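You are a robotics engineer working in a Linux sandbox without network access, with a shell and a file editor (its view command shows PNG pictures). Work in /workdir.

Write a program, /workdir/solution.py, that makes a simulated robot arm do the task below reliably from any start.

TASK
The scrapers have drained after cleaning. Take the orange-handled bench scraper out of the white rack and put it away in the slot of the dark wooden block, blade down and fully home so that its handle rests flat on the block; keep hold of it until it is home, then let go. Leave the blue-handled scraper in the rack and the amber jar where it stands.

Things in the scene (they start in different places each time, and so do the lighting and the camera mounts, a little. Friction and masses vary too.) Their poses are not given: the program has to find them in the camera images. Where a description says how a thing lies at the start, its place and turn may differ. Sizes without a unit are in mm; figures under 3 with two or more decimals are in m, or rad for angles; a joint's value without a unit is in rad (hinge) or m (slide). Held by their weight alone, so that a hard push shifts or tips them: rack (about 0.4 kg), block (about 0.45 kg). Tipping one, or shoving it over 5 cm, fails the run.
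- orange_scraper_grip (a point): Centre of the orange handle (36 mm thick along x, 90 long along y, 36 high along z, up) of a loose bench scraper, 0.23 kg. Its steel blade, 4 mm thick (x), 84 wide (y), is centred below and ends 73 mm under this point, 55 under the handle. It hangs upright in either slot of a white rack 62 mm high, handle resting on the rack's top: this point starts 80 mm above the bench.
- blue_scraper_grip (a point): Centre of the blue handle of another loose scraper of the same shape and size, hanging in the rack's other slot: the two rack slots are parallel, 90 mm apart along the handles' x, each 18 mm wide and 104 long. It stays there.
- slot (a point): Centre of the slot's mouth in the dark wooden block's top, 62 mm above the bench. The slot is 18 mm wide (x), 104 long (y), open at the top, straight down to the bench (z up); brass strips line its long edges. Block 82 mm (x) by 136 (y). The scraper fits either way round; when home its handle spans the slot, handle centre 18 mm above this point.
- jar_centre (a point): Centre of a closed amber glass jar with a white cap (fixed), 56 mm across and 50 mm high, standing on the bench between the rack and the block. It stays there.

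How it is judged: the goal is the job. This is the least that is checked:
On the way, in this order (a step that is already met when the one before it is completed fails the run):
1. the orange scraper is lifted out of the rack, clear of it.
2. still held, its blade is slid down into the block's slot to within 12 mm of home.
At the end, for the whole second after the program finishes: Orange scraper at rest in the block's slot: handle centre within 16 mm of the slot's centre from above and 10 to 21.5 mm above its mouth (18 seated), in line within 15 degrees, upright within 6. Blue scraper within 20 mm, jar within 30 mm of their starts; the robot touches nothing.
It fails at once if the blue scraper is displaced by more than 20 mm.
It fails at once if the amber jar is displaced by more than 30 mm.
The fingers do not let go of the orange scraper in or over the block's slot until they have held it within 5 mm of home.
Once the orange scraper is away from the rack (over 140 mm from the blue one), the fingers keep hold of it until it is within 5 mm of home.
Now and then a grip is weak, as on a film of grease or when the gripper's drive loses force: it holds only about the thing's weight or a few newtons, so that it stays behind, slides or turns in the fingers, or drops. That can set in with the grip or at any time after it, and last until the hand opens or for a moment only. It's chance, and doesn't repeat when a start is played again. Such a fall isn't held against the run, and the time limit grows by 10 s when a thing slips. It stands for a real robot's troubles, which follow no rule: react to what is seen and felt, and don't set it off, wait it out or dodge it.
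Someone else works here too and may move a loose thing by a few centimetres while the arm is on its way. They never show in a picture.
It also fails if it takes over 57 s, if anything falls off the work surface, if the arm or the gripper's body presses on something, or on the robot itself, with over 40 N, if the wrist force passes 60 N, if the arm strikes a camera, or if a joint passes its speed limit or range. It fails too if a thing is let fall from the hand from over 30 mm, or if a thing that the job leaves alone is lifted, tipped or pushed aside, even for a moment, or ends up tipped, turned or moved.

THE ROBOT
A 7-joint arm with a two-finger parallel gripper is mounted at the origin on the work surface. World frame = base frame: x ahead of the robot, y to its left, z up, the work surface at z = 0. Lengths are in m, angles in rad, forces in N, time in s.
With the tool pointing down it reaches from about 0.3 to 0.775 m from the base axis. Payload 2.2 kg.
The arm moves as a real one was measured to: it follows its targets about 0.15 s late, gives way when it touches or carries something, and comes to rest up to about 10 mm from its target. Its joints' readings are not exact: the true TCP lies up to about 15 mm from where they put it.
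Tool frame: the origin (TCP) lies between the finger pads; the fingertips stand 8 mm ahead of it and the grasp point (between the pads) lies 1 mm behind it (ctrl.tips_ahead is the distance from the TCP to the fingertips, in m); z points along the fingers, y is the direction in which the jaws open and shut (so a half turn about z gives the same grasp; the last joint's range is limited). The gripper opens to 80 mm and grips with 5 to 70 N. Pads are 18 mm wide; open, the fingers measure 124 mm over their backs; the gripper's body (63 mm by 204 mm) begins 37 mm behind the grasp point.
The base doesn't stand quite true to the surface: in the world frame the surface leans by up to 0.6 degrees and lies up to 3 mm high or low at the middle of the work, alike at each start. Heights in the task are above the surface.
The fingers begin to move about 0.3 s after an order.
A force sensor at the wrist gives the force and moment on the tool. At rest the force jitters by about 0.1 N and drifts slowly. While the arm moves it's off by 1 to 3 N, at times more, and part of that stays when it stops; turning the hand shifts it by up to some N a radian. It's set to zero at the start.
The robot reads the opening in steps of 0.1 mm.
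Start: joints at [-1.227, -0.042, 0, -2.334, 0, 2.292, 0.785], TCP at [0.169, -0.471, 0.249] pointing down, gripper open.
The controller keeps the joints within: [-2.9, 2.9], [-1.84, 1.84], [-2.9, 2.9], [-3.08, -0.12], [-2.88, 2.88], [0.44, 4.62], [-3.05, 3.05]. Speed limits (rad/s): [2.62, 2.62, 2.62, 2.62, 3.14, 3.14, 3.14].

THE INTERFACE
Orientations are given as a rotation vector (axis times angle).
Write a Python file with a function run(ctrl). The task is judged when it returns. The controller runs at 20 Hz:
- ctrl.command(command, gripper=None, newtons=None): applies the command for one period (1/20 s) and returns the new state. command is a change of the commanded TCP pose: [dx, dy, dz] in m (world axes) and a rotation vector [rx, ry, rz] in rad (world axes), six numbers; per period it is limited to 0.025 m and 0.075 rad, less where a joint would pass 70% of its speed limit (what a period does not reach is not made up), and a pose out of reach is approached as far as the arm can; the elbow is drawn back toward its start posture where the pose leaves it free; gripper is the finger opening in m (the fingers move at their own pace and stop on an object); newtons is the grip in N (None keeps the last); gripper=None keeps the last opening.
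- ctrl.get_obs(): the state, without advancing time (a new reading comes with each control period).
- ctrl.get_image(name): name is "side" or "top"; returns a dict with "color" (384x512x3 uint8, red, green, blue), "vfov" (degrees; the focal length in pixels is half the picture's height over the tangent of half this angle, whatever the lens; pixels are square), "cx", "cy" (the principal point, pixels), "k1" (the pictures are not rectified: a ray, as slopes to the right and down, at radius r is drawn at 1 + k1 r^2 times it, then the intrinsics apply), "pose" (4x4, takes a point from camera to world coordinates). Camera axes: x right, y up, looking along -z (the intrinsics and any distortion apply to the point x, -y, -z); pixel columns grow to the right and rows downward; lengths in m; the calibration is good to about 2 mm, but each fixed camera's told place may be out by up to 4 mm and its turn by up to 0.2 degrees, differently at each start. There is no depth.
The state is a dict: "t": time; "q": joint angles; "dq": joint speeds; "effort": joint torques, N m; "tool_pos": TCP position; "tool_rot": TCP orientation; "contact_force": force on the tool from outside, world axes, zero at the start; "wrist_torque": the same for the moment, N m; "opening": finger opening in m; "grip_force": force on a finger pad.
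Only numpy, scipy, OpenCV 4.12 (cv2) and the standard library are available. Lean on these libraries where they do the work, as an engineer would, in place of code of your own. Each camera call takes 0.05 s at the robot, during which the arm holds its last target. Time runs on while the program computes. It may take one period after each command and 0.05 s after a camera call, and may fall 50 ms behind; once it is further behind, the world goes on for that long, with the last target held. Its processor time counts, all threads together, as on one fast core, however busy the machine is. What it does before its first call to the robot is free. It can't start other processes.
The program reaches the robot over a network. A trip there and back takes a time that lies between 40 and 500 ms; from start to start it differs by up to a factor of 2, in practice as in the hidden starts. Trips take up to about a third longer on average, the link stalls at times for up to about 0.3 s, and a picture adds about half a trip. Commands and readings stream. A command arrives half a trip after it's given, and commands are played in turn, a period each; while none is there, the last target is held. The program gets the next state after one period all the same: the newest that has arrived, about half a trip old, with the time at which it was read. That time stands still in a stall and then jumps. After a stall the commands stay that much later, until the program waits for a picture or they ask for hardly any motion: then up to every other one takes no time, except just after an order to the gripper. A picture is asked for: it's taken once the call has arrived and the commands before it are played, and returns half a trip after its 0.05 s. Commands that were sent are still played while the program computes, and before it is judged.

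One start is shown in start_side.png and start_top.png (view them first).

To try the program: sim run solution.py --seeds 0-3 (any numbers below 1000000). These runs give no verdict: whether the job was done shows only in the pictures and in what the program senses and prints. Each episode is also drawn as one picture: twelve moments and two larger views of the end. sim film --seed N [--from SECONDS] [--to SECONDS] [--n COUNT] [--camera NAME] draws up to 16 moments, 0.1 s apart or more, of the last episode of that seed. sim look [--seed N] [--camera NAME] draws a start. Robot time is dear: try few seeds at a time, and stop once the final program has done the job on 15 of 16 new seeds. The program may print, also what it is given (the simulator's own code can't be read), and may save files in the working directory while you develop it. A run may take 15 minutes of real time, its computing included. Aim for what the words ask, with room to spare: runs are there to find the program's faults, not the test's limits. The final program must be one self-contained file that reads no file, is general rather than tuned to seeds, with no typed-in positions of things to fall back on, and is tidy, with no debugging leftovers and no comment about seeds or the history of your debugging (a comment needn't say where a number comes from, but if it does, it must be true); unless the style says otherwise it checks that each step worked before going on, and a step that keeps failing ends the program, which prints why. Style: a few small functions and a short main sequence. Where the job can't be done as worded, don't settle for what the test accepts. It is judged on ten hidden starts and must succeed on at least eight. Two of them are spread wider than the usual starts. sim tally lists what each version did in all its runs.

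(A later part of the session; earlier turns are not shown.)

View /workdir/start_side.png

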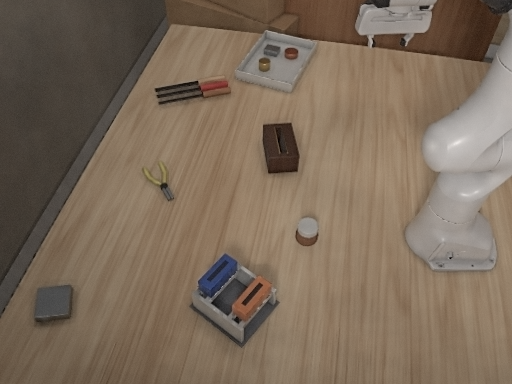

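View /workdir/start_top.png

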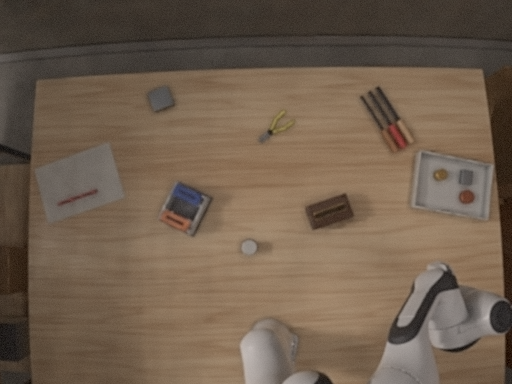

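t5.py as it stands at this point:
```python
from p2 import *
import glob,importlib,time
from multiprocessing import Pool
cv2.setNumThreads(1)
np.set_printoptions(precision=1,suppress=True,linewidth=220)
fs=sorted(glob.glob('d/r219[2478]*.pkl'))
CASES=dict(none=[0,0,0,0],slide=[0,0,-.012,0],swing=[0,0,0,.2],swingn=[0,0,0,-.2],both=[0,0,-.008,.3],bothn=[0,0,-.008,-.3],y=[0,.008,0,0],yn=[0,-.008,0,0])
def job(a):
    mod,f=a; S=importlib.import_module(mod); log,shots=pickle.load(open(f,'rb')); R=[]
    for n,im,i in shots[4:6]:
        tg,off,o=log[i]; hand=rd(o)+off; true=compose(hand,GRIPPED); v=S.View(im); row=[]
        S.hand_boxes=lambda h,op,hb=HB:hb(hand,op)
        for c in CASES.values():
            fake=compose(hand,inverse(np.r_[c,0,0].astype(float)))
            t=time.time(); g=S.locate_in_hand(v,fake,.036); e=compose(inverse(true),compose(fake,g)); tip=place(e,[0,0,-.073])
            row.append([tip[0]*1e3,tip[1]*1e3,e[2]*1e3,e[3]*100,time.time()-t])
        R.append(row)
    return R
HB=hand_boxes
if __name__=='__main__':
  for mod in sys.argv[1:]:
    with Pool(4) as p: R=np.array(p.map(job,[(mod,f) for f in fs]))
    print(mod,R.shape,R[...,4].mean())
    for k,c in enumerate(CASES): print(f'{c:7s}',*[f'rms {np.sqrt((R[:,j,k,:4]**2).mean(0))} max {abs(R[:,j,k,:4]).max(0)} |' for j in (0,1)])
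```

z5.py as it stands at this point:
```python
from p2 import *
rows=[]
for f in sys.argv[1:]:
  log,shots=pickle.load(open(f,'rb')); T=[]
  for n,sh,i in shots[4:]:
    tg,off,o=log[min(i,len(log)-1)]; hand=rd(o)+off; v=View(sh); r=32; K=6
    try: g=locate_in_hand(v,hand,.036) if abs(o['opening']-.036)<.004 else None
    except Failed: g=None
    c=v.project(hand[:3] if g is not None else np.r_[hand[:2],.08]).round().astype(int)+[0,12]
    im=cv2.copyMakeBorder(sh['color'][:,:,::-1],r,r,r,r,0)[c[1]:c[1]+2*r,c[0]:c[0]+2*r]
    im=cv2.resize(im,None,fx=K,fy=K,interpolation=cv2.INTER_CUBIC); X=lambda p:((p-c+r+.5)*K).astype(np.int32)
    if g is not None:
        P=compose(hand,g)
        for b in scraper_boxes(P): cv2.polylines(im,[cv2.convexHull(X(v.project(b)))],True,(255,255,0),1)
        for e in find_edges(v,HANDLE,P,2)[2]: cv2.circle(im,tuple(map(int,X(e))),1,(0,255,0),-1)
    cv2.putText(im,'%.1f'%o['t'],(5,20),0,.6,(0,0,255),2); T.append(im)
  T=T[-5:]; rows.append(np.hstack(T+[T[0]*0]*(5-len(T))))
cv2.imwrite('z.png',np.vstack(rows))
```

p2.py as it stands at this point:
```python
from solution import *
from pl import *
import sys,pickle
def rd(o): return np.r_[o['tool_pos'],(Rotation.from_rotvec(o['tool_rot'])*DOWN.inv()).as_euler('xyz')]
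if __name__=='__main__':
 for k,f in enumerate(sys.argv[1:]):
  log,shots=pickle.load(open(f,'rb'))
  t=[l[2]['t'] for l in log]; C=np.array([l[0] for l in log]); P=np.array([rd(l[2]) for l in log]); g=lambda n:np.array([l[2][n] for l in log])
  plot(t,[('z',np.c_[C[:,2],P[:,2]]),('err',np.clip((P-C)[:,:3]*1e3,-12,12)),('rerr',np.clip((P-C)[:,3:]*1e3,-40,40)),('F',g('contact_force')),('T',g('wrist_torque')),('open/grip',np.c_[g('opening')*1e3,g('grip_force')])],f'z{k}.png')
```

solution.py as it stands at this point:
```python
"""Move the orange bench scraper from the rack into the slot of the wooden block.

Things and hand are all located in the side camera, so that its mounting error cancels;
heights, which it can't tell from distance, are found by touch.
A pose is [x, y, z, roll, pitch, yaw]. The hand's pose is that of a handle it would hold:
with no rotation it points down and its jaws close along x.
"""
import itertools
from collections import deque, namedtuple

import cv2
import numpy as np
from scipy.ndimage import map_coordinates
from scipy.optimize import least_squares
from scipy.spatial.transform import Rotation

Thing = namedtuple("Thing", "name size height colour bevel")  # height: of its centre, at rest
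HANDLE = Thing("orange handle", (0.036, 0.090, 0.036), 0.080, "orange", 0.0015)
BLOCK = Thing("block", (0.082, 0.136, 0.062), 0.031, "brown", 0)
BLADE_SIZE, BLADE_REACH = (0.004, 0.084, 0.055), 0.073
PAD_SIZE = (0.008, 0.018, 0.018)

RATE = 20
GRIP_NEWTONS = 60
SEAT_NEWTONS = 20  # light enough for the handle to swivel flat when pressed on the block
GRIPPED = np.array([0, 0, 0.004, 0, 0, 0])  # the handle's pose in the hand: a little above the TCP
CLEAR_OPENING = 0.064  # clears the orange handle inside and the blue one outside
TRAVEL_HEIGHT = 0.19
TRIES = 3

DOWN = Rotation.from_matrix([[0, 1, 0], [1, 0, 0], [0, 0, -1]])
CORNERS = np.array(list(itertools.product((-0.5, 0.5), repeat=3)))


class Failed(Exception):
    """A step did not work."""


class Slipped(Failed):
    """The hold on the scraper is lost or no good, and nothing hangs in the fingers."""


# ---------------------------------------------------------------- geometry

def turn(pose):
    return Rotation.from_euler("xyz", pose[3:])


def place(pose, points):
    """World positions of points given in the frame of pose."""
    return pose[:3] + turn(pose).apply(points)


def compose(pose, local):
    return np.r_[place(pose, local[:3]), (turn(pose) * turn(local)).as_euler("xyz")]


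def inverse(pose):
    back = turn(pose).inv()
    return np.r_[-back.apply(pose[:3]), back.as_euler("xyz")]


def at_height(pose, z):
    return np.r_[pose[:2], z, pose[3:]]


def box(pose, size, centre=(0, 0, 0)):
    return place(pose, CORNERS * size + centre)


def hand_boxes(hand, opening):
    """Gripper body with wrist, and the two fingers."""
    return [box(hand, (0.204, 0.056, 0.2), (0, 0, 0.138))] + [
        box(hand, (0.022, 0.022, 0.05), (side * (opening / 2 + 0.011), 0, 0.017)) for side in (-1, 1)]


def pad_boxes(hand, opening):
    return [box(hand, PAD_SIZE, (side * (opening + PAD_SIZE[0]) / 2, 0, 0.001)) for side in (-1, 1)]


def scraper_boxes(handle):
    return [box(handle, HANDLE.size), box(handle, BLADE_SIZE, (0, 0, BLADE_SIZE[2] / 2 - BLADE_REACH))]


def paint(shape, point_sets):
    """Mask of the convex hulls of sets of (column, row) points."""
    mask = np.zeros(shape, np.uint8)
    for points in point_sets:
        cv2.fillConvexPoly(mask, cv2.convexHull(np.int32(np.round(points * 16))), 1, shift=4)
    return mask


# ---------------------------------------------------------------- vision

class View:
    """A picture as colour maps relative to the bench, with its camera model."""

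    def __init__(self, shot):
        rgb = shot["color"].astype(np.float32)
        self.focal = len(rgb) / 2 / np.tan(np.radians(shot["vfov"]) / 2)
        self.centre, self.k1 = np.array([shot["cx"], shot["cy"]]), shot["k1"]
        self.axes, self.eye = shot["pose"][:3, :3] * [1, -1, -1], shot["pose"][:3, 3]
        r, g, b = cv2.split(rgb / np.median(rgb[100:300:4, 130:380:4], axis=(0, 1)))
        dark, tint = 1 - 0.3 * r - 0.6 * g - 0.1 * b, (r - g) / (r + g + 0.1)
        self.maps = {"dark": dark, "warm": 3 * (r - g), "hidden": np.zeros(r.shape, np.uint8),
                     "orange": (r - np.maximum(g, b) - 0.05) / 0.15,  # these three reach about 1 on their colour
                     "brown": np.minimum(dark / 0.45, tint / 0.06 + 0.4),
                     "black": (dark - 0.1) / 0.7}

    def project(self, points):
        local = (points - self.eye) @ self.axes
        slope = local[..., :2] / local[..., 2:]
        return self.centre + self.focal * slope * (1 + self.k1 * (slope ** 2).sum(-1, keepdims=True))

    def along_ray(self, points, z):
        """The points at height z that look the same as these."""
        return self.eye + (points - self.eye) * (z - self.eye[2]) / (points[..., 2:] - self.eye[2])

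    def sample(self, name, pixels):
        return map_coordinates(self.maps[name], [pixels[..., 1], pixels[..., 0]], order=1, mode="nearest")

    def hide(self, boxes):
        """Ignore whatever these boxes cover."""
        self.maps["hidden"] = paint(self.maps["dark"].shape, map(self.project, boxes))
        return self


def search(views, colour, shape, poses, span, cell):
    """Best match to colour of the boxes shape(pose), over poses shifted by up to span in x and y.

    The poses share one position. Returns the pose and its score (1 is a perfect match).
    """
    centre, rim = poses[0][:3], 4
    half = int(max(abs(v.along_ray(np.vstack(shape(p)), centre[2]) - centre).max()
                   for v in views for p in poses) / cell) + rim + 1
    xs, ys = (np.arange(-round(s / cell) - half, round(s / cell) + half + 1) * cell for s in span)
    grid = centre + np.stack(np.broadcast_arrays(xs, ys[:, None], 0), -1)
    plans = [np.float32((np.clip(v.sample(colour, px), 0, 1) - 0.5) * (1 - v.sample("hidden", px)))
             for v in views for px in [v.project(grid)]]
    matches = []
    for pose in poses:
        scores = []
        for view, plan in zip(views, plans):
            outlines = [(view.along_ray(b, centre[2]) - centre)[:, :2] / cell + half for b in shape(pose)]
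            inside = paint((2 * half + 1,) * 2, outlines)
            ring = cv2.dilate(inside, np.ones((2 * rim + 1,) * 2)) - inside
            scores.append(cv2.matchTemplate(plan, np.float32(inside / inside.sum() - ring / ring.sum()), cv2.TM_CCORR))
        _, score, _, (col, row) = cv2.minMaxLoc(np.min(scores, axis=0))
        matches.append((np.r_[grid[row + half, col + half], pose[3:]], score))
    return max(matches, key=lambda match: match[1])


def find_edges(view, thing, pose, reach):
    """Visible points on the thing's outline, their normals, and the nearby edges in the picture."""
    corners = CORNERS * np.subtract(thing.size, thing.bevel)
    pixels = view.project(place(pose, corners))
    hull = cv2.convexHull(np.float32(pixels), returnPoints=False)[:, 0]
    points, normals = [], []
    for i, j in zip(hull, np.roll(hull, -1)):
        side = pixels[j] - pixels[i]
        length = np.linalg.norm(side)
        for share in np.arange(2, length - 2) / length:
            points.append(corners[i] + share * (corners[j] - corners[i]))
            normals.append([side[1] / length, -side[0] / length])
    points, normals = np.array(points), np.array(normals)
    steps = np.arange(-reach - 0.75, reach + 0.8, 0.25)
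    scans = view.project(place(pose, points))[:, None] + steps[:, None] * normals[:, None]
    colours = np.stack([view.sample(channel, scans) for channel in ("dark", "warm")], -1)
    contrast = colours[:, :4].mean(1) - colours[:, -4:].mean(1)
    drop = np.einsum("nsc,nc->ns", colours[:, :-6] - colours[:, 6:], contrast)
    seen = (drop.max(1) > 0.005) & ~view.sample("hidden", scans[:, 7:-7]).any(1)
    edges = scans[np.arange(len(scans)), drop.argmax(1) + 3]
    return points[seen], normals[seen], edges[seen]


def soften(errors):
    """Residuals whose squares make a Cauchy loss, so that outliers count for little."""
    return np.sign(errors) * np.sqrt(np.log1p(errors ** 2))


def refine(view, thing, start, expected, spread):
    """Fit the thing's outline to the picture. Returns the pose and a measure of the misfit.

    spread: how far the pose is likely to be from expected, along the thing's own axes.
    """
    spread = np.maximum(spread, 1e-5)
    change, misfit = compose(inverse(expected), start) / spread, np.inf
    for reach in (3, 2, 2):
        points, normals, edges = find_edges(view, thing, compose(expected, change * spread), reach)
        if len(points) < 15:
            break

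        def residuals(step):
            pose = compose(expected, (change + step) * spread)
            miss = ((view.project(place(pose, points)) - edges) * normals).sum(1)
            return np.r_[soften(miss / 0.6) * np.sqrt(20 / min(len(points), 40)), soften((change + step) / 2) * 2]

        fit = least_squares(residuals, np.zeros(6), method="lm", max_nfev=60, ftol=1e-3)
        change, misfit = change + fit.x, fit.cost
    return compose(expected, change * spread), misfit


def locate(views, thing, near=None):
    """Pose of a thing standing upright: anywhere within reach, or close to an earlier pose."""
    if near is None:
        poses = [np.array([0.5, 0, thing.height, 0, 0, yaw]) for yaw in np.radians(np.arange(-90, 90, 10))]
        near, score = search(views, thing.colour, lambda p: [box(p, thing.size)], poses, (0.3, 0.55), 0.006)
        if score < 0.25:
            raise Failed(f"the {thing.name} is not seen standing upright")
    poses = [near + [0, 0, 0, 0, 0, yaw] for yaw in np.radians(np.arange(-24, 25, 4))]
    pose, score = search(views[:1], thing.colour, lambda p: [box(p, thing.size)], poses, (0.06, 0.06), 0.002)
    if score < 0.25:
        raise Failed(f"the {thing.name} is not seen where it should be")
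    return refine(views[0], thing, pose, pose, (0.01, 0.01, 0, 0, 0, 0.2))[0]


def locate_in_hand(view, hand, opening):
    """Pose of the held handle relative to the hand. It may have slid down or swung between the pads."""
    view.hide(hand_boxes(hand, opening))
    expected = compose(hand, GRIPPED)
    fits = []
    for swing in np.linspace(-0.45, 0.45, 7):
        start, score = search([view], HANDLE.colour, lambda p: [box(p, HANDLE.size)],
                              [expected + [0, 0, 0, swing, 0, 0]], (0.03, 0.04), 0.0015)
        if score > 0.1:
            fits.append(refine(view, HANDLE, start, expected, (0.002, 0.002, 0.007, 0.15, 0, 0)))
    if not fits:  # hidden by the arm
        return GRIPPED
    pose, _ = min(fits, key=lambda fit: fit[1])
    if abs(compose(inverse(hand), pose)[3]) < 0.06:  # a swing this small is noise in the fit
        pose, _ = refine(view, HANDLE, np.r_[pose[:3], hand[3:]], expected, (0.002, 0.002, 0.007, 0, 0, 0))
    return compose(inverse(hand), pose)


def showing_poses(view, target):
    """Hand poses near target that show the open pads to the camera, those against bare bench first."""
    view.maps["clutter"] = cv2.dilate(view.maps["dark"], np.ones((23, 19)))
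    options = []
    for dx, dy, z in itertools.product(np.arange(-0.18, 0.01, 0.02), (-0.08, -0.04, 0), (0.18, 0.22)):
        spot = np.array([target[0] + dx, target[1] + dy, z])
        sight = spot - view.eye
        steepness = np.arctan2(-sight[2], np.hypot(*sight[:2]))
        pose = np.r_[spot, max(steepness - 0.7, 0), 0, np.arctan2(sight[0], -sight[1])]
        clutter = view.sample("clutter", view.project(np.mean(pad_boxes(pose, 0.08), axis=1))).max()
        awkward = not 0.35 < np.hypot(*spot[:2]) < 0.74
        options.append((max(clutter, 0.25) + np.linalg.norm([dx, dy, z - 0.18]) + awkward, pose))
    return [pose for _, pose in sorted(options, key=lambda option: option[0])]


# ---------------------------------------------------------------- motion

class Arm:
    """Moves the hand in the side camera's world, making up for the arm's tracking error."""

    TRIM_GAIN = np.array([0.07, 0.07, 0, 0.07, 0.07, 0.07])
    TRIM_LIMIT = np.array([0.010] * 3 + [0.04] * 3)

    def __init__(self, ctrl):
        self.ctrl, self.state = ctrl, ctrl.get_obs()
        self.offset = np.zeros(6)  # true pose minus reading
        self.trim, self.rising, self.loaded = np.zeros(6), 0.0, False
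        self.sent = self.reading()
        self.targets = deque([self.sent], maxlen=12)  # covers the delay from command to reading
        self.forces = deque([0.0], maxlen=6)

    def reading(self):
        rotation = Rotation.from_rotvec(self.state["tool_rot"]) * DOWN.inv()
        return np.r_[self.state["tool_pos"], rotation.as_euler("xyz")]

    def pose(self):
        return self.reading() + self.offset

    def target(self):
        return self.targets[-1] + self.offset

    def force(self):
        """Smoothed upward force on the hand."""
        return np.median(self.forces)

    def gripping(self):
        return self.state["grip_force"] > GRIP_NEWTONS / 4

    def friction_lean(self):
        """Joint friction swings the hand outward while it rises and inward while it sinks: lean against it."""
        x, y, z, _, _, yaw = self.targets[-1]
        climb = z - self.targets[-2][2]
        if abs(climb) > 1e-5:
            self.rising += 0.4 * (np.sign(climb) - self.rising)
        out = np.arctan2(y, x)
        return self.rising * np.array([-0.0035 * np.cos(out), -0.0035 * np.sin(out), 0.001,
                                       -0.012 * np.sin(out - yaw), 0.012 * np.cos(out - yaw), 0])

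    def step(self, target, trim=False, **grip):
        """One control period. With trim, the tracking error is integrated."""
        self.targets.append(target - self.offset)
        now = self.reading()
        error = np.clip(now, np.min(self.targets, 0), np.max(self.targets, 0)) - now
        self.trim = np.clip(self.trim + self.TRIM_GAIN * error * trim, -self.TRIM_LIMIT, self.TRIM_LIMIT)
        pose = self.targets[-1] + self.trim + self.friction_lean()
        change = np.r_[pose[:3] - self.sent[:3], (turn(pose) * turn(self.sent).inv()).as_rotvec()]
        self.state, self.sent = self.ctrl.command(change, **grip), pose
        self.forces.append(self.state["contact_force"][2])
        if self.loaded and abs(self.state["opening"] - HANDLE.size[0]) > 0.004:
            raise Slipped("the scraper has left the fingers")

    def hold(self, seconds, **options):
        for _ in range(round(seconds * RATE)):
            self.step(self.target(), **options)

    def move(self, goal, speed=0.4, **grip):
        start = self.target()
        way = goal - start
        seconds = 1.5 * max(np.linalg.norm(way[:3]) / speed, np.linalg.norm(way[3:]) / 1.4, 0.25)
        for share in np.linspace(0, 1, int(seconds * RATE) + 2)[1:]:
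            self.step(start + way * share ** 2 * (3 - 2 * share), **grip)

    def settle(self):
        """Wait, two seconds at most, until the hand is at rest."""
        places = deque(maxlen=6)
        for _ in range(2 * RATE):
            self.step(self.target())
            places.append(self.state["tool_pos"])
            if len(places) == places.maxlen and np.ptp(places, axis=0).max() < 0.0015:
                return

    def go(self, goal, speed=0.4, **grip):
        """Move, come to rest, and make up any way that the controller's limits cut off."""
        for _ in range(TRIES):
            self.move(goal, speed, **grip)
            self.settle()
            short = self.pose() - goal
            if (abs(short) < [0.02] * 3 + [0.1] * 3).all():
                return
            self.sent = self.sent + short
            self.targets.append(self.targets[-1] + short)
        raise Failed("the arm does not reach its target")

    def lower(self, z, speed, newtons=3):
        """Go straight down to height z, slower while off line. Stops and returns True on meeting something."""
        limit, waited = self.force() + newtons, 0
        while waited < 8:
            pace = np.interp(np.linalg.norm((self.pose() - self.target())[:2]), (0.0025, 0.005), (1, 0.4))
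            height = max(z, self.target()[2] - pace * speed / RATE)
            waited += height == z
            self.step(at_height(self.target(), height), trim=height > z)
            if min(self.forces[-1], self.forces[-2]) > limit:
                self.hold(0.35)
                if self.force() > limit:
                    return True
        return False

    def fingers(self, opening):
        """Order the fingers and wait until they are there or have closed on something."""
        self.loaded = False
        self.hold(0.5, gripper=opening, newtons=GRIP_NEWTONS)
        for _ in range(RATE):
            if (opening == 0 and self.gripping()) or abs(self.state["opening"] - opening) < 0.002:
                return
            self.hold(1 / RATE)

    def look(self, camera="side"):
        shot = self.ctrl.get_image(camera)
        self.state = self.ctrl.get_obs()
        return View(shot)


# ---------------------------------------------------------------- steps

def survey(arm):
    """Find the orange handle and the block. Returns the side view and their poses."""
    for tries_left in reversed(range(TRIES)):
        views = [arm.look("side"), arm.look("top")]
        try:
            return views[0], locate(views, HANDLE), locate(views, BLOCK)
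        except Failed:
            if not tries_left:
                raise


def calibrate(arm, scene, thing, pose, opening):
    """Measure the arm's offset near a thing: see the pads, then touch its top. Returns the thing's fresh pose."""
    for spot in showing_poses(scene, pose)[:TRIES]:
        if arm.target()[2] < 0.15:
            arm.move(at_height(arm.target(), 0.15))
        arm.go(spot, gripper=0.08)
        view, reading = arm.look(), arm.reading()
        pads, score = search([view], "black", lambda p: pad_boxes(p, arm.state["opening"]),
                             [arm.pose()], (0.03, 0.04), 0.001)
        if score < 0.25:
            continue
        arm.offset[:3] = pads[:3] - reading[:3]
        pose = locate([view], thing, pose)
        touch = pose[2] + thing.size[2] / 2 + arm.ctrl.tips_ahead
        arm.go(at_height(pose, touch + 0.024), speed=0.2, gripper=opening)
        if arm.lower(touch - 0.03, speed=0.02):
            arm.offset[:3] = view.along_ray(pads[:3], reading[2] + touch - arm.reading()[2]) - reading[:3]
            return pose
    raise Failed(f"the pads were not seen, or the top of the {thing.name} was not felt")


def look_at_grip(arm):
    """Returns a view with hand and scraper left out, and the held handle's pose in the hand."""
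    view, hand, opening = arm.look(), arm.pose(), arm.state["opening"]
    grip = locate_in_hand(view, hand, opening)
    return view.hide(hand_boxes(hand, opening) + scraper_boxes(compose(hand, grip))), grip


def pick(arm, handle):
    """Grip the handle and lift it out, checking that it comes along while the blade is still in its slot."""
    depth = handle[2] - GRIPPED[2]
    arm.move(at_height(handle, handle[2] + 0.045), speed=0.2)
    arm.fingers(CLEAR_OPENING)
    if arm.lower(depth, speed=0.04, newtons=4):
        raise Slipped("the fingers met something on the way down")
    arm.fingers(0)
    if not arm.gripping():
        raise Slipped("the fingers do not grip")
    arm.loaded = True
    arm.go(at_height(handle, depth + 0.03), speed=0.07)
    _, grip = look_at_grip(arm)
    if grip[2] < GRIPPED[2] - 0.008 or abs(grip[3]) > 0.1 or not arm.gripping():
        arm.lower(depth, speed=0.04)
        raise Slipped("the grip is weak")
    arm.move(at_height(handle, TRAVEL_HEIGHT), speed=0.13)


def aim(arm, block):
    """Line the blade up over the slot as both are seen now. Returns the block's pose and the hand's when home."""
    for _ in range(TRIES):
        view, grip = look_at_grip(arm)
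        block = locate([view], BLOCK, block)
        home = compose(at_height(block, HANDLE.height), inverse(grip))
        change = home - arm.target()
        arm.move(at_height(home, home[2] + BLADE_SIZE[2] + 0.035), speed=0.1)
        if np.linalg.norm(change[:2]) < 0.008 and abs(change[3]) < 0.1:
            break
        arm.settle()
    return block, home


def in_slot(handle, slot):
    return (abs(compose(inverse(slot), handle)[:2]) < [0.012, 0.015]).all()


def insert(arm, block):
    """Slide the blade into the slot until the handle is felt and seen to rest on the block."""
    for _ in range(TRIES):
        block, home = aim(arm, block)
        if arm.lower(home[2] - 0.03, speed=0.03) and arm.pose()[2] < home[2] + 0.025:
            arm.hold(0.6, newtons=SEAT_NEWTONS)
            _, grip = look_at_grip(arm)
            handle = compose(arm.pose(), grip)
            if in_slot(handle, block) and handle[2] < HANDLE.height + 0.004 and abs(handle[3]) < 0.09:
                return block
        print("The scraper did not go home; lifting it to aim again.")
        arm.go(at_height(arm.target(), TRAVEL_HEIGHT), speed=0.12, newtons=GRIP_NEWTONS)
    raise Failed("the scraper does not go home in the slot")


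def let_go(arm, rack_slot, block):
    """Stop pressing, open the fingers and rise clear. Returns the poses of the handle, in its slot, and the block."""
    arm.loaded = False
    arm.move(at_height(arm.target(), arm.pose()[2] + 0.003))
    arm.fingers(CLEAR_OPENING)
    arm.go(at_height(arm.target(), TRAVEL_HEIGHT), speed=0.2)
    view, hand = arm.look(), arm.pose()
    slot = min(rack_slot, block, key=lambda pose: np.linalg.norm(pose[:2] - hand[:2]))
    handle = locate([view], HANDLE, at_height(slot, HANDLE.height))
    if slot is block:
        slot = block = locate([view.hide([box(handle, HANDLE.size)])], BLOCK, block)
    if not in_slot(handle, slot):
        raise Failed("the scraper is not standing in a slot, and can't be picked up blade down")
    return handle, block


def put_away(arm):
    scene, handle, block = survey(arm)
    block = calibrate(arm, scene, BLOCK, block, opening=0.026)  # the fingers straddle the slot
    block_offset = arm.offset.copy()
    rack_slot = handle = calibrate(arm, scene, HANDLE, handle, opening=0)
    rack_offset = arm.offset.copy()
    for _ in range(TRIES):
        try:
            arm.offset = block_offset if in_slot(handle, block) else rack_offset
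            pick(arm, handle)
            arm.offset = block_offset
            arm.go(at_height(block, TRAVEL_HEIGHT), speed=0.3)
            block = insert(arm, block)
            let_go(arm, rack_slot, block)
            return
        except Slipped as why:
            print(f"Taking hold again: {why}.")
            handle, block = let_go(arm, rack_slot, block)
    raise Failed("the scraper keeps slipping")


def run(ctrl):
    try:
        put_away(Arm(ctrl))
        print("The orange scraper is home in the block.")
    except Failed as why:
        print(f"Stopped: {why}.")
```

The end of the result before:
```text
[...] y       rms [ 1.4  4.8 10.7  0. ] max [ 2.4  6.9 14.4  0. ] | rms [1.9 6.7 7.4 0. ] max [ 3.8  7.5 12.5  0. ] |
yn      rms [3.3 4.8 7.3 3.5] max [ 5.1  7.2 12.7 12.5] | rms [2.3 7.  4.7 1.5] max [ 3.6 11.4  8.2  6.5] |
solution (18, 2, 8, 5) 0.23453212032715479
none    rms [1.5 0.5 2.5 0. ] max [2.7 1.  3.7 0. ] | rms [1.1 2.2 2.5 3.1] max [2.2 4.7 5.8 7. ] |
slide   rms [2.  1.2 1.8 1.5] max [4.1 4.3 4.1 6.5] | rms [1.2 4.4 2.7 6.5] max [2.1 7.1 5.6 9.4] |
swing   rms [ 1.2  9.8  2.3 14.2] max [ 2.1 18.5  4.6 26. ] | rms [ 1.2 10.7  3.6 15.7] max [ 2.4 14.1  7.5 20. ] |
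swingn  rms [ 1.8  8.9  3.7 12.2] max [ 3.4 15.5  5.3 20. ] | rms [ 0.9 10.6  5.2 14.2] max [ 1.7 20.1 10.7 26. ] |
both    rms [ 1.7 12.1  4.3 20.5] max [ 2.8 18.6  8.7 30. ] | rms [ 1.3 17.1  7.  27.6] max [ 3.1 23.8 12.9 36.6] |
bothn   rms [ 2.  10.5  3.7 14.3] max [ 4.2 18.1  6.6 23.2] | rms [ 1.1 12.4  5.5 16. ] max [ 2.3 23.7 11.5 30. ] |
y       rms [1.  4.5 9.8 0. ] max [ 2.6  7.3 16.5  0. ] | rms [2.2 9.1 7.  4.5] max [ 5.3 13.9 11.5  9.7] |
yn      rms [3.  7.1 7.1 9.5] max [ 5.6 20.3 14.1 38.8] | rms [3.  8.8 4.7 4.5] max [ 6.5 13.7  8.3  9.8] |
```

```bash
cd /workdir; cp old.py solution.py; python3 - <<'E'
s=open('solution.py').read()
def rep(a,b):
    global s
    assert s.count(a)==1,a
    s=s.replace(a,b)
def between(a,b,c):
    global s
    i=s.index(a); j=s.index(b,i) if b else len(s); s=s[:i]+c+s[j:]
between("def locate_in_hand","def showing_poses",'''def locate_in_hand(view, hand, opening):
    """Pose of the held handle relative to the hand. It may have slid between the pads."""
    view.hide(hand_boxes(hand, opening))
    expected = compose(hand, GRIPPED)
    pose, score = search([view], HANDLE.colour, lambda p: [box(p, HANDLE.size)], [expected], (0.03, 0.04), 0.0015)
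    if score < 0.1:  # hidden by the arm
        return GRIPPED
    return compose(inverse(hand), refine(view, HANDLE, pose, expected, (0.002, 0.002, 0.007, 0, 0, 0)))


''')
rep('> GRIP_NEWTONS / 2','> GRIP_NEWTONS / 4')
rep(" or abs(grip[3]) > 0.1 or"," or")
rep(" and abs(change[3]) < 0.1:",":")
rep(" and abs(handle[3]) < 0.09:",":")
rep("def aim(arm, block):","def aim(arm, block, shift):")
rep('''        home = compose(at_height(block, HANDLE.height), inverse(grip))
''','''        seated = np.array([0, shift, HANDLE.height - BLOCK.height, 0, 0, 0])
        home = compose(compose(block, seated), inverse(grip))
''')
rep('''    for _ in range(TRIES):
        block, home = aim(arm, block)
''','''    for shift in (0, 0.006, -0.006):  # along the slot, in case the blade has swung between the pads
        block, home = aim(arm, block, shift)
''')
open('solution.py','w').write(s)
E
OMP_NUM_THREADS=1 python3 t5.py solution
cat > f4.py <<'E'
_pick=pick
def pick(a,h): return _pick(a,compose(h,np.array([0,0,0,SW,0,0])))
E
for a in "21 0.15" "23 -0.12"; do set -- $a; (cat solution.py tail.py f4.py; echo "SW=$2") > dev4.py; sim run dev4.py --seeds $1; done
```

```text
solution (18, 2, 8, 5) 0.028768106467194028
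none    rms [1.3 0.6 2.7 0. ] max [2.2 1.3 4.1 0. ] | rms [0.9 0.6 2.9 0. ] max [1.5 1.5 6.1 0. ] |
slide   rms [2.  1.  1.9 0. ] max [3.3 2.3 4.6 0. ] | rms [1.1 0.9 2.5 0. ] max [2.  1.4 4.8 0. ] |
swing   rms [ 0.8 13.4  1.9 20. ] max [ 2.1 14.6  5.  20. ] | rms [ 0.8 13.6  4.5 20. ] max [ 1.8 14.7  8.6 20. ] |
swingn  rms [ 1.8 14.4  5.3 20. ] max [ 3.  15.5  7.4 20. ] | rms [ 0.9 15.2  7.1 20. ] max [ 1.7 16.4 11.1 20. ] |
both    rms [ 1.  17.9  4.7 30. ] max [ 1.9 19.2  9.  30. ] | rms [ 1.  18.6  7.7 30. ] max [ 2.4 20.  12.8 30. ] |
bothn   rms [ 2.2 22.5  6.  30. ] max [ 3.8 23.7  7.7 30. ] | rms [ 0.9 23.6  9.  30. ] max [ 1.8 25.1 12.5 30. ] |
y       rms [ 1.4  4.8 10.7  0. ] max [ 2.4  6.9 14.7  0. ] | rms [1.9 6.7 7.8 0. ] max [ 3.6  7.4 12.4  0. ] |
yn      rms [3.4 4.3 7.2 0. ] max [ 5.2  6.3 12.7  0. ] | rms [2.3 6.6 5.1 0. ] max [3.6 7.8 9.4 0. ] |
seed 21: ran (34.71 s, 0.77 s of it while the program computed)
  peaks (forces smoothed over 0.04 s; joint_speed as a share of its limit): {'wrist_N': 11.22, 'joint_speed': 0.57}
  printed:
      8.1 calibrate (array([-5.3,  7.7, -4.5]), array([ 530.3, -191.6, -328.5]))
      14.7 calibrate (array([-7.2,  2.5, -8.7]), array([ 561.7,  241.1, -429.8]))
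      20.4 look_at_grip [-2.5 -0.9 -0.6 -0. ] handle z 99.6 F -2.3 grip 60
      24.5 look_at_grip [ 0.5  0.7 -2.7 -0. ] handle z 183.6 F -2.2 grip 60
      30.1 look_at_grip [-1.1 -0.4  1.  -0. ] handle z 76.8 F 4.0 grip 20
      33.0 let_go [-2.4  1.8  0.7 -0.2 -0.4 -3.5]
    The orange scraper is home in the block.
    blue moved [-0.   0.1 -2.6]
    d/r220279419.pkl
seed 21 drawn, picture: /workdir/pics/film_46_21.png
1 run
seed 23: ran (46.05 s, 1.06 s of it while the program computed)
  peaks (forces smoothed over 0.04 s; joint_speed as a share of its limit): {'wrist_N': 23.07, 'joint_speed': 0.55}; upsets: ['block was moved 27 mm at 2.6 s']
  printed:
      8.3 calibrate (array([-2.6,  4.2, -4.1]), array([ 504.6, -209.5,   64.5]))
      15.3 calibrate (array([-6.4,  0.1, -8.7]), array([ 551. ,  247.3, -402.8]))
      21.0 look_at_grip [-2.6 -1.7 -2.  -0. ] handle z 100.2 F -1.7 grip 60
      25.5 look_at_grip [-1.  -0.4  6.3  0. ] handle z 193.8 F -1.8 grip 60
    The scraper did not go home; lifting it to aim again.
      29.9 look_at_grip [ 0.1 -0.2  6.2 -0. ] handle z 192.0 F -1.9 grip 60
    The scraper did not go home; lifting it to aim again.
      34.5 look_at_grip [-0.2 -0.3  6.8  0. ] handle z 192.7 F -1.6 grip 60
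      36.1 look_at_grip [-0.2 -0.2  5.4  0. ] handle z 165.7 F -1.8 grip 60
      41.3 look_at_grip [  0.7   2.  -19.   -0. ] handle z 56.1 F 15.7 grip 20
      44.4 let_go [ 1.4 -3.7  7.6 -0.1  0.2 -1.3]
    The orange scraper is home in the block.
    blue moved [-0.  -0.   0.5]
    d/r220319771.pkl
seed 23 drawn, picture: /workdir/pics/film_47_23.png
1 run
```

```bash
cd /workdir; python3 z5.py d/r220319771.pkl d/r220279419.pkl; python3 p2.py d/r220319771.pkl
```

View /workdir/z.png

View /workdir/z0.png

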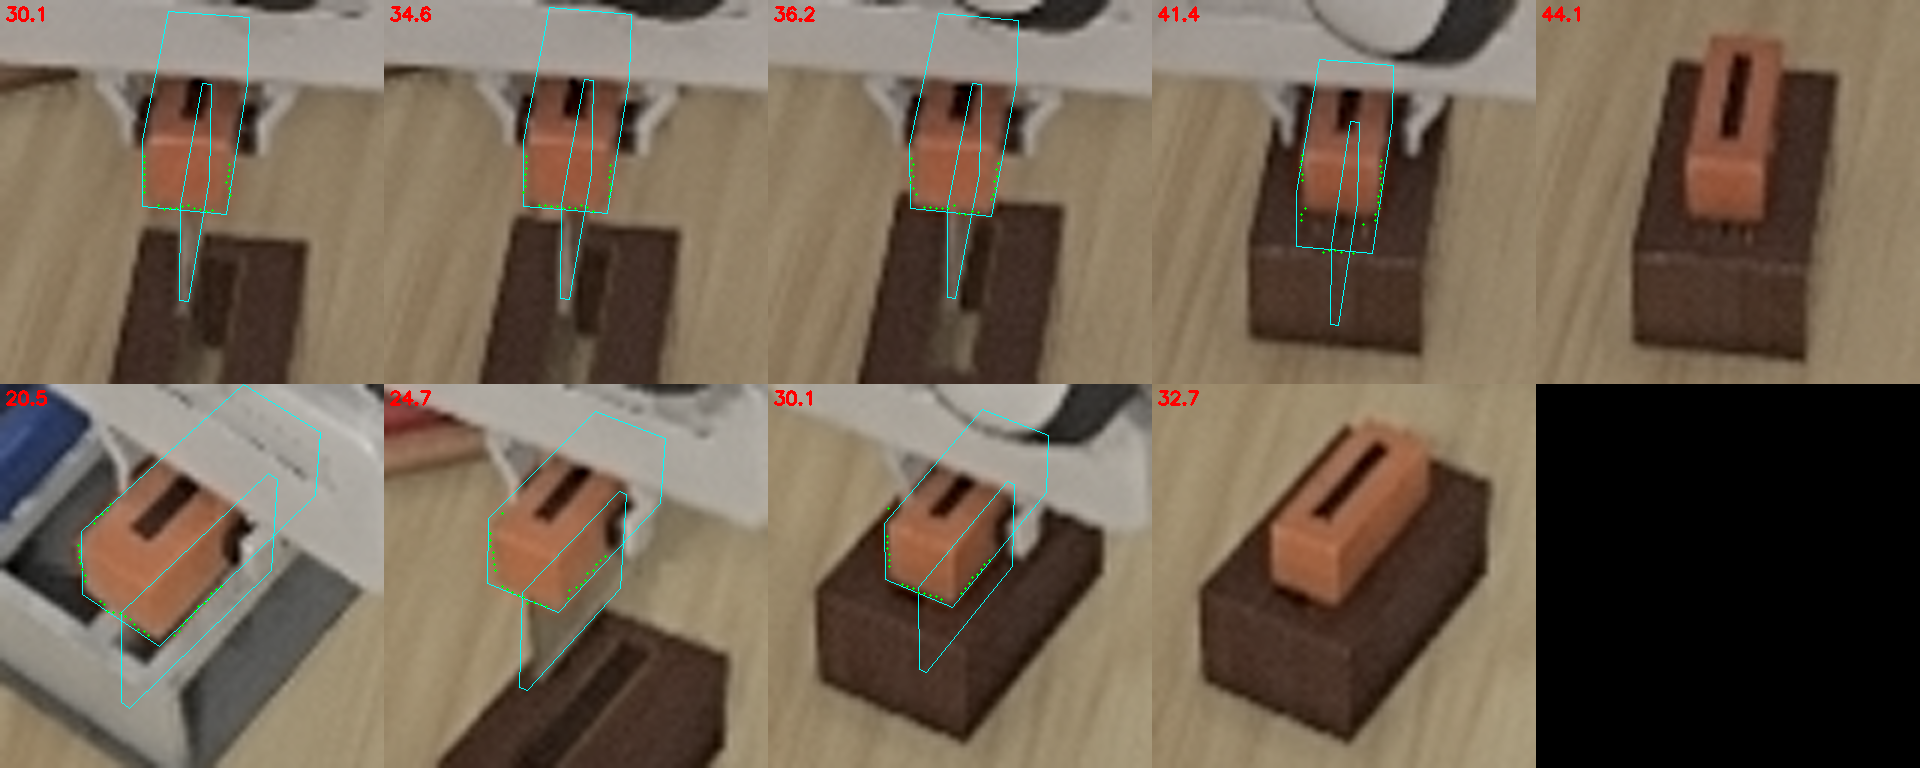

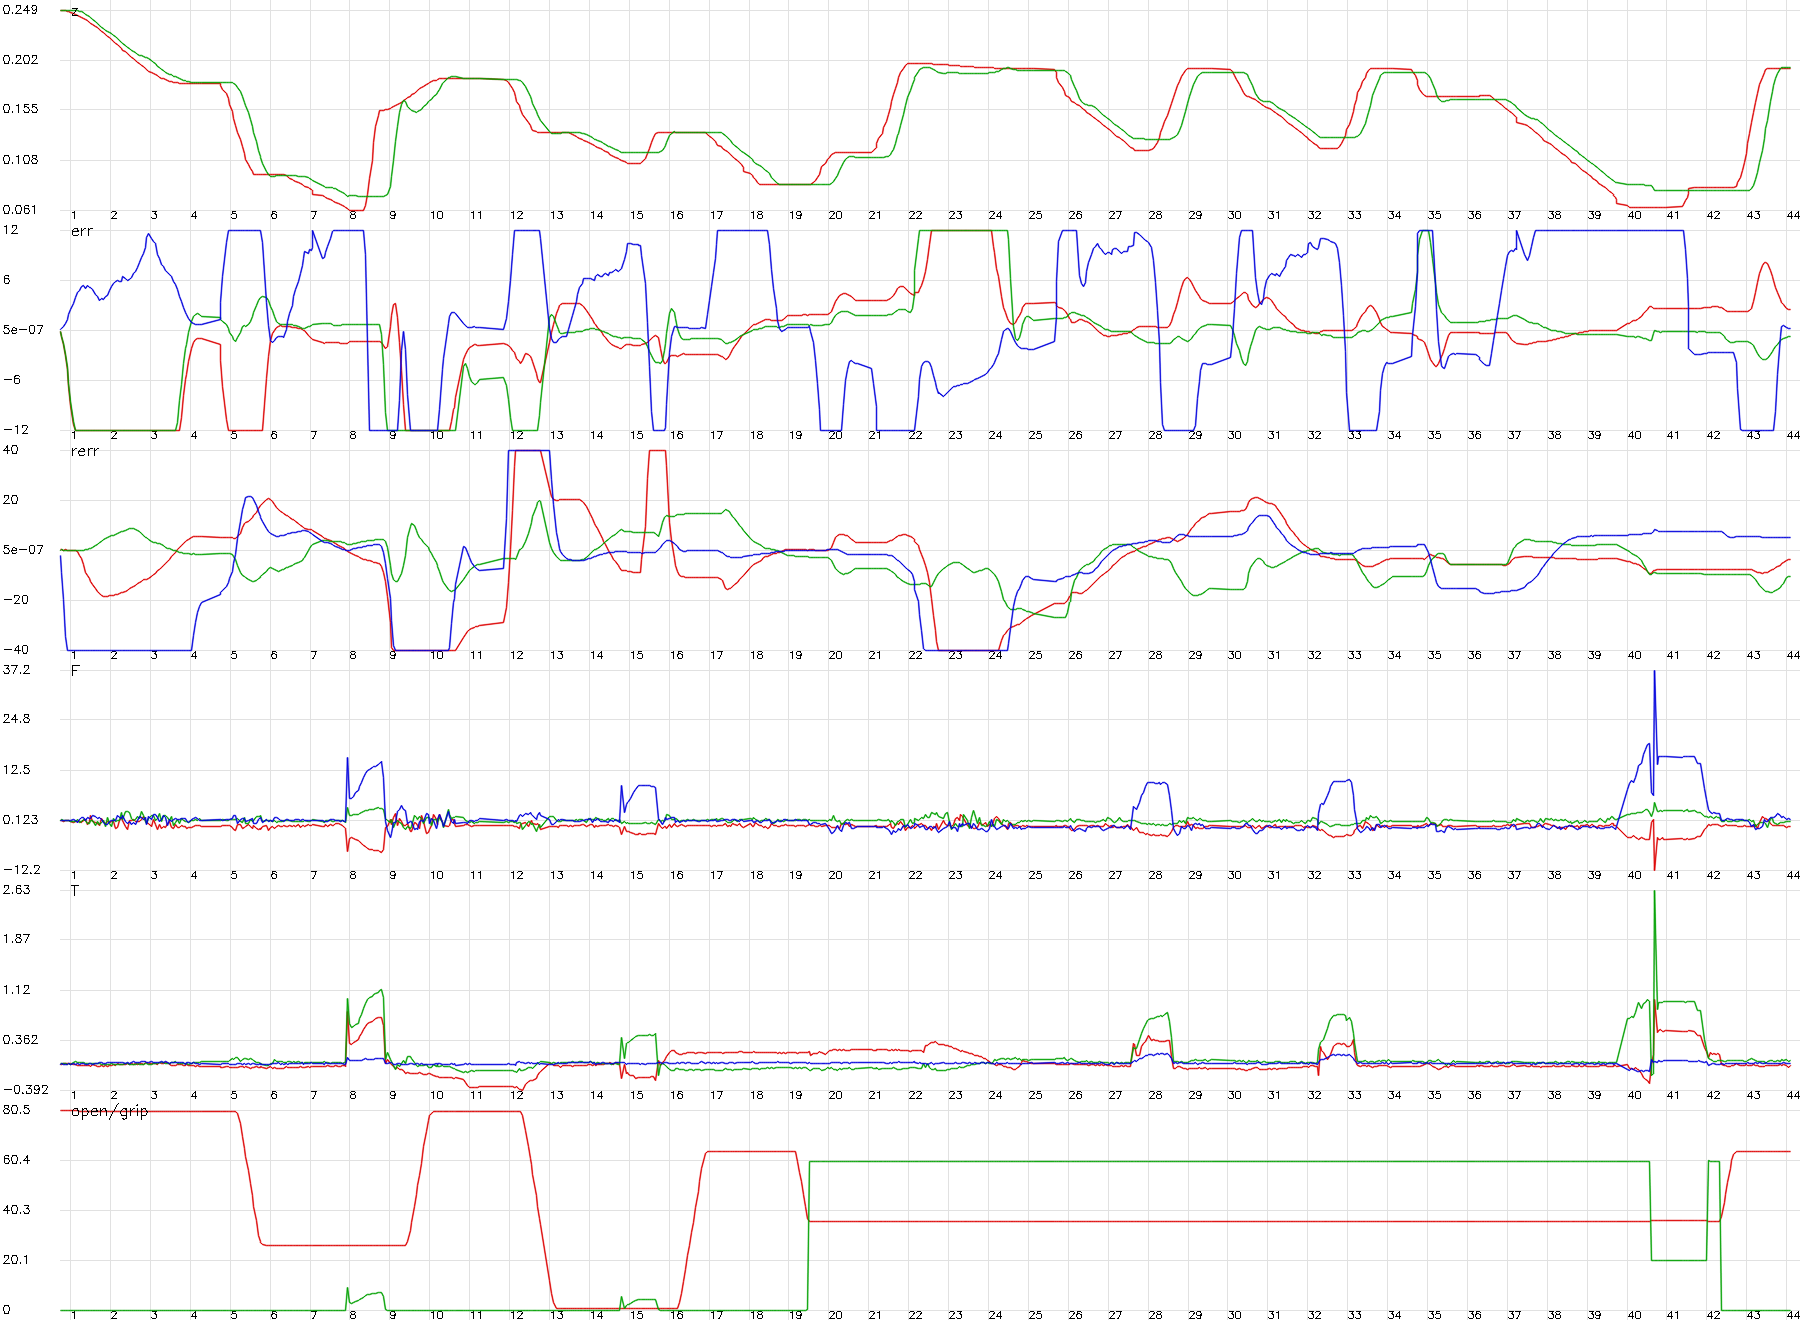

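```bash
cd /workdir; cp solution.py old.py; python3 - <<'E'
s=open('solution.py').read()
def rep(a,b):
    global s
    assert s.count(a)==1,a
    s=s.replace(a,b)
rep('''    if score < 0.1:  # hidden by the arm
        return GRIPPED
''','''    if score < 0.1:  # hidden by the arm
        return GRIPPED
''')
a=s.replace('''(r - np.maximum(g, b) - 0.05) / 0.15,''','''np.minimum((r - np.maximum(g, b) - 0.05) / 0.15, (r - 0.45) / 0.2),''')
open('va.py','w').write(a)
b=s.replace('''            scores.append(cv2.matchTemplate(plan, np.float32(inside / inside.sum() - ring / ring.sum()), cv2.TM_CCORR))''','''            scores.append(cv2.matchTemplate(plan, np.float32(inside / inside.sum() - 0.5 * ring / ring.sum()), cv2.TM_CCORR) / 0.75)''')
open('vb.py','w').write(b)
E
cat > t6.py <<'E'
from p2 import *
import glob,importlib,time
from multiprocessing import Pool
cv2.setNumThreads(1)
np.set_printoptions(precision=2,suppress=True,linewidth=220)
fs=[f for f in sorted(glob.glob('d/r*.pkl')) if f>'d/r2192' and '220104259' not in f]
def job(a):
    mod,f=a; S=importlib.reload(importlib.import_module(mod)); log,shots=pickle.load(open(f,'rb')); R=[]
    SC=[]; s0=S.search
    def spy(*a): r=s0(*a); SC.append(r); return r
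    S.search=spy
    sc=[S.View(shots[i][1]) for i in (0,1)]; S.locate(sc,S.HANDLE); blk=S.locate(sc,S.BLOCK); start=[r[1] for r in SC]
    for n,im,i in shots[4:]:
        tg,off,o=log[min(i,len(log)-1)]; hand=rd(o)+off
        if abs(o['opening']-.036)>.002: continue
        g=S.locate_in_hand(S.View(im),hand,.036); c=compose(inverse(hand),SC[-1][0])
        R.append([0 if hand[1]>0 else 1 if hand[2]>.11 else 2,SC[-1][1],*c[:2]*1e3,*g[:3]*1e3])
    near=at_height(hand,.08)*[1,1,1,0,0,1]; p=S.locate([S.View(shots[-1][1])],S.HANDLE,near)
    return R,start+[SC[-1][1],*abs(compose(inverse(near),p)[[0,1,5]])*1e3]
if __name__=='__main__':
  for mod in sys.argv[1:]:
    with Pool(4) as p: out=p.map(job,[(mod,f) for f in fs])
    R=np.array([r for o in out for r in o[0]]); print(mod,len(R),'min',np.min([o[1] for o in out],0)[:5],'final err',np.sort([o[1][5] for o in out])[-5:])
    for k in range(3): print('  ',k,R[R[:,0]==k,1:].min(0),R[R[:,0]==k,1:].max(0))
E
OMP_NUM_THREADS=1 python3 t6.py old va vb
```

```text
old 84 min [0.53 0.61 0.54 0.52 0.51] final err [ 3.94  4.67  6.36 12.16 12.38]
   0 [  0.22 -11.69  -2.8   -5.05  -1.65 -17.23] [0.34 1.44 7.98 0.04 1.16 6.09]
   1 [ 0.28 -5.95  1.48 -1.63 -2.06 -3.77] [ 0.39  1.62 24.04  1.53  0.68  7.05]
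   2 [  0.23  -6.88   7.48  -2.03  -2.02 -18.95] [ 0.34  2.87 24.26  1.49  1.96  9.36]
va 84 min [0.51 0.59 0.54 0.52 0.58] final err [ 3.97  4.16  6.3  12.41 12.42]
   0 [  0.18 -11.69  -2.8   -5.05  -1.64 -17.23] [0.32 1.44 7.98 0.04 1.16 6.09]
   1 [ 0.27 -7.44 -1.6  -1.61 -2.06 -3.9 ] [ 0.37  1.27 25.54  1.53  0.68  6.88]
   2 [ 0.25 -2.87 -3.34 -2.07 -2.04 -2.06] [ 0.37  2.74 18.54  0.4   0.84  9.3 ]
vb 84 min [0.38 0.48 0.62 0.66 0.55] final err [ 3.69  4.02  4.67 12.16 12.38]
   0 [  0.17 -11.69  -4.79  -5.05  -1.62 -17.23] [ 0.33  1.49  7.98 -0.04  1.16  5.83]
   1 [ 0.26 -5.65 -1.28 -1.63 -2.03 -3.79] [ 0.41  2.56 11.49  1.47  0.72  7.15]
   2 [ 0.25 -6.34  2.87 -2.09 -2.   -2.31] [ 0.37  2.45 22.76  0.34  0.84  9.35]
```

```bash
cd /workdir; python3 - <<'E'
s=open('solution.py').read()
i=s.index('    plans = [np.float32'); j=s.index('        _, score, _, (col')
c=s[:i]+'''    plans = [np.float32((2 * np.clip(v.sample(colour, px), 0, 1) - 1) * (1 - v.sample("hidden", px)))
             for v in views for px in [v.project(grid)]]  # 1 on the colour, -1 off it, 0 where hidden
    matches = []
    for pose in poses:
        scores = []
        for view, plan in zip(views, plans):
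            outlines = [(view.along_ray(b, centre[2]) - centre)[:, :2] / cell + half for b in shape(pose)]
            inside = np.float32(paint((2 * half + 1,) * 2, outlines))
            ring = cv2.dilate(inside, np.ones((2 * rim + 1,) * 2)) - inside
            scores.append(cv2.matchTemplate(plan, inside / inside.sum(), cv2.TM_CCORR)
                          - cv2.matchTemplate(np.maximum(plan, 0), ring / ring.sum(), cv2.TM_CCORR))
'''+s[j:]
c=c.replace('score < 0.25','score < -9').replace('score < 0.1','score < -9')
open('vc.py','w').write(c)
open('vd.py','w').write(c.replace("- 0.05) / 0.15","- 0.05) / 0.13"))
open('ve.py','w').write(c.replace('''(r - np.maximum(g, b) - 0.05) / 0.15,''','''np.minimum((r - np.maximum(g, b) - 0.03) / 0.13, (r - 0.42) / 0.2),'''))
E
OMP_NUM_THREADS=1 python3 t6.py vc vd ve
```

```text
vc 84 min [0.08 0.23 0.65 0.66 0.56] final err [ 4.02  4.67  6.44 11.94 12.38]
   0 [  0.07 -11.86  -6.15  -5.05  -1.62 -17.23] [0.32 1.89 4.63 0.01 1.16 5.95]
   1 [ 0.23 -5.36 -6.21 -1.63 -2.04 -3.72] [0.47 4.27 8.51 1.54 0.7  6.81]
   2 [ 0.24 -5.72 -3.81 -2.1  -2.02 -2.1 ] [ 0.48  0.42 19.7   0.31  0.78  9.37]
vd 84 min [0.15 0.31 0.65 0.66 0.67] final err [ 4.02  4.67  6.44 12.12 12.38]
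   0 [  0.1  -11.86  -4.79  -5.05  -1.62 -17.23] [0.33 1.68 4.63 0.01 1.16 5.83]
   1 [ 0.25 -5.36 -4.94 -1.63 -1.95 -3.72] [0.49 2.7  8.51 1.42 0.73 7.06]
   2 [ 0.28 -5.85 -1.74 -2.11 -2.02 -2.  ] [ 0.48  0.53 21.19  0.73  0.83  9.37]
ve 84 min [0.18 0.39 0.65 0.66 0.52] final err [ 3.92  3.97  6.3  12.41 12.42]
   0 [  0.07 -12.46  -4.79  -4.99  -1.64 -17.13] [ 0.31  1.9   6.   -0.04  1.23  5.83]
   1 [ 0.26 -5.51 -3.67 -1.62 -1.98 -3.85] [ 0.44  2.63 10.    1.47  0.7   7.03]
   2 [ 0.25 -3.49 -5.07 -2.1  -2.05 -2.17] [0.42 1.98 7.61 0.73 0.82 9.37]
```

```bash
cd /workdir; cat > t7.py <<'E'
from p2 import rd
import ve as S, glob, pickle, numpy as np, cv2
from multiprocessing import Pool
cv2.setNumThreads(1)
np.set_printoptions(precision=2,suppress=True,linewidth=220)
fs=[f for f in sorted(glob.glob('d/r*.pkl')) if f>'d/r2192']
SC=[]; s0=S.search
def spy(*a): r=s0(*a); SC.append(r[1]); return r
S.search=spy
def job(f):
    log,shots=pickle.load(open(f,'rb')); out=[]; P=[]
    for th in (S.HANDLE,S.BLOCK):
        sc=[S.View(shots[i][1]) for i in (0,1)]; p=S.locate(sc,th); out.append(SC[-2]); P.append(p)
        for v in sc: v.maps[th.colour]*=1-S.paint((384,512),[v.project(S.box(p,np.array(th.size)+.02))])
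        try: S.locate(sc,th)
        except Exception: pass
        out+=SC[-2:]
    for k,th,p in ((2,S.BLOCK,P[1]),(3,S.HANDLE,P[0])):
        n,im,i=shots[k]; tg,off,o=log[i-1]; v=S.View(im); hand=rd(o)+off
        q,sc=s0([v],'black',lambda p:S.pad_boxes(p,o['opening']),[hand],(.03,.04),.001); p=S.locate([v],th,p)
        import old; q0,_=old.search([old.View(im)],'black',lambda p:S.pad_boxes(p,o['opening']),[hand],(.03,.04),.001)
        out+=[sc,np.linalg.norm(q-q0)*1e3,SC[-1]]
        if k==2: blk=p
    m=9;d=0
    for n,im,i in shots[4:]:
        tg,off,o=log[min(i,len(log)-1)]; hand=rd(o)+off
        if abs(o['opening']-.036)<.002 and hand[1]<0 and hand[2]>.12:
            v=S.View(im).hide(S.hand_boxes(hand,.036)+S.scraper_boxes(hand)); b=S.locate([v],S.BLOCK,blk); m=min(m,SC[-1]); d=max(d,np.linalg.norm((b-blk)[:2])*1e3)
    return out+[m,d]
if __name__=='__main__':
    with Pool(4) as p: R=np.array(p.map(job,fs))
    for n,c in zip('H Hfalse Hfalse_local B Bfalse Bfalse_local padB dpad locB padH dpad locH aimB dB'.split(),R.T): print(n,np.sort(c)[[0,1,2,len(c)//2,-3,-2,-1]])
E
OMP_NUM_THREADS=1 python3 t7.py
```

```text
H [0.18 0.2  0.2  0.28 0.38 0.41 0.48]
Hfalse [-0.35 -0.34 -0.34 -0.18 -0.07 -0.05 -0.04]
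Hfalse_local [-0.12 -0.12 -0.08  0.12  0.27  0.4   0.42]
B [0.65 0.68 0.68 0.79 0.83 0.83 0.84]
Bfalse [-0.24 -0.11 -0.1   0.04  0.14  0.14  0.2 ]
Bfalse_local [-0.35 -0.21 -0.18 -0.05  0.05  0.06  0.14]
padB [-0.23 -0.18 -0.16  0.11  0.23  0.23  0.25]
dpad [0.   0.   0.   0.   3.16 3.16 3.16]
locB [0.66 0.72 0.79 0.89 0.95 0.95 0.95]
padH [-0.22 -0.12 -0.1   0.2   0.33  0.33  0.34]
dpad [0.   0.   0.   0.   2.24 2.24 2.24]
locH [0.33 0.46 0.46 0.54 0.64 0.64 0.71]
aimB [0.61 0.66 0.67 0.82 0.91 0.91 9.  ]
dB [ 0.    0.11  0.18  0.73  2.41  3.18 15.96]
```

```bash
cd /workdir; python3 - <<'E'
s=open('solution.py').read()
i=s.index('    plans = [np.float32'); j=s.index('        _, score, _, (col')
c=s[:i]+'''    pixels = [view.project(grid) for view in views]
    hiddens = [np.float32(view.sample("hidden", px)) for view, px in zip(views, pixels)]
    plans = [np.clip(view.sample(colour, px), 0, 1 - hidden) for view, px, hidden in zip(views, pixels, hiddens)]
    matches = []
    for pose in poses:
        scores = []
        for view, plan, hidden in zip(views, plans, hiddens):
            outlines = [(view.along_ray(b, centre[2]) - centre)[:, :2] / cell + half for b in shape(pose)]
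            inside = np.float32(paint((2 * half + 1,) * 2, outlines))
            ring = cv2.dilate(inside, np.ones((2 * rim + 1,) * 2)) - inside
            scores.append(cv2.matchTemplate(plan + hidden / 2, inside / inside.sum(), cv2.TM_CCORR)
                          - cv2.matchTemplate(plan, ring / ring.sum(), cv2.TM_CCORR))
'''+s[j:]
c=c.replace('''(r - np.maximum(g, b) - 0.05) / 0.15,  # these three reach about 1 on their colour''','''np.minimum((r - np.maximum(g, b) - 0.03) / 0.13, (r - 0.42) / 0.2),''')
open('new.py','w').write(c)
open('ve.py','w').write(c.replace('score < 0.25','score < -9').replace('score < 0.1','score < -9'))
E
export OMP_NUM_THREADS=1; python3 t6.py ve; python3 t7.py
```

```text
ve 84 min [0.59 0.7  0.54 0.52 0.55] final err [ 3.97  4.16  6.41 12.4  12.42]
   0 [  0.53 -12.46  -3.44  -4.99  -1.64 -17.13] [0.65 1.42 6.   0.04 1.23 5.95]
   1 [ 0.55 -7.44 -1.14 -1.61 -2.06 -3.9 ] [ 0.68  2.01 14.33  1.51  0.68  7.19]
   2 [ 0.53 -3.67 -4.12 -2.1  -2.05 -2.11] [ 0.68  1.86 17.07  0.42  0.83  9.37]
H [0.59 0.59 0.59 0.63 0.68 0.68 0.73]
Hfalse [0.22 0.22 0.23 0.28 0.33 0.33 0.33]
Hfalse_local [0.35 0.35 0.36 0.43 0.54 0.57 0.62]
B [0.54 0.55 0.55 0.64 0.69 0.7  0.72]
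Bfalse [0.25 0.27 0.29 0.36 0.4  0.46 0.46]
Bfalse_local [0.22 0.22 0.25 0.32 0.36 0.38 0.39]
padB [0.37 0.38 0.39 0.52 0.57 0.58 0.58]
dpad [0. 0. 0. 0. 0. 0. 0.]
locB [0.51 0.59 0.61 0.69 0.76 0.78 0.78]
padH [0.36 0.41 0.41 0.56 0.62 0.62 0.63]
dpad [0. 0. 0. 0. 0. 0. 0.]
locH [0.66 0.71 0.71 0.75 0.81 0.81 0.83]
aimB [0.52 0.55 0.56 0.67 0.74 0.76 9.  ]
dB [0.   0.11 0.18 0.76 2.4  2.41 3.13]
```

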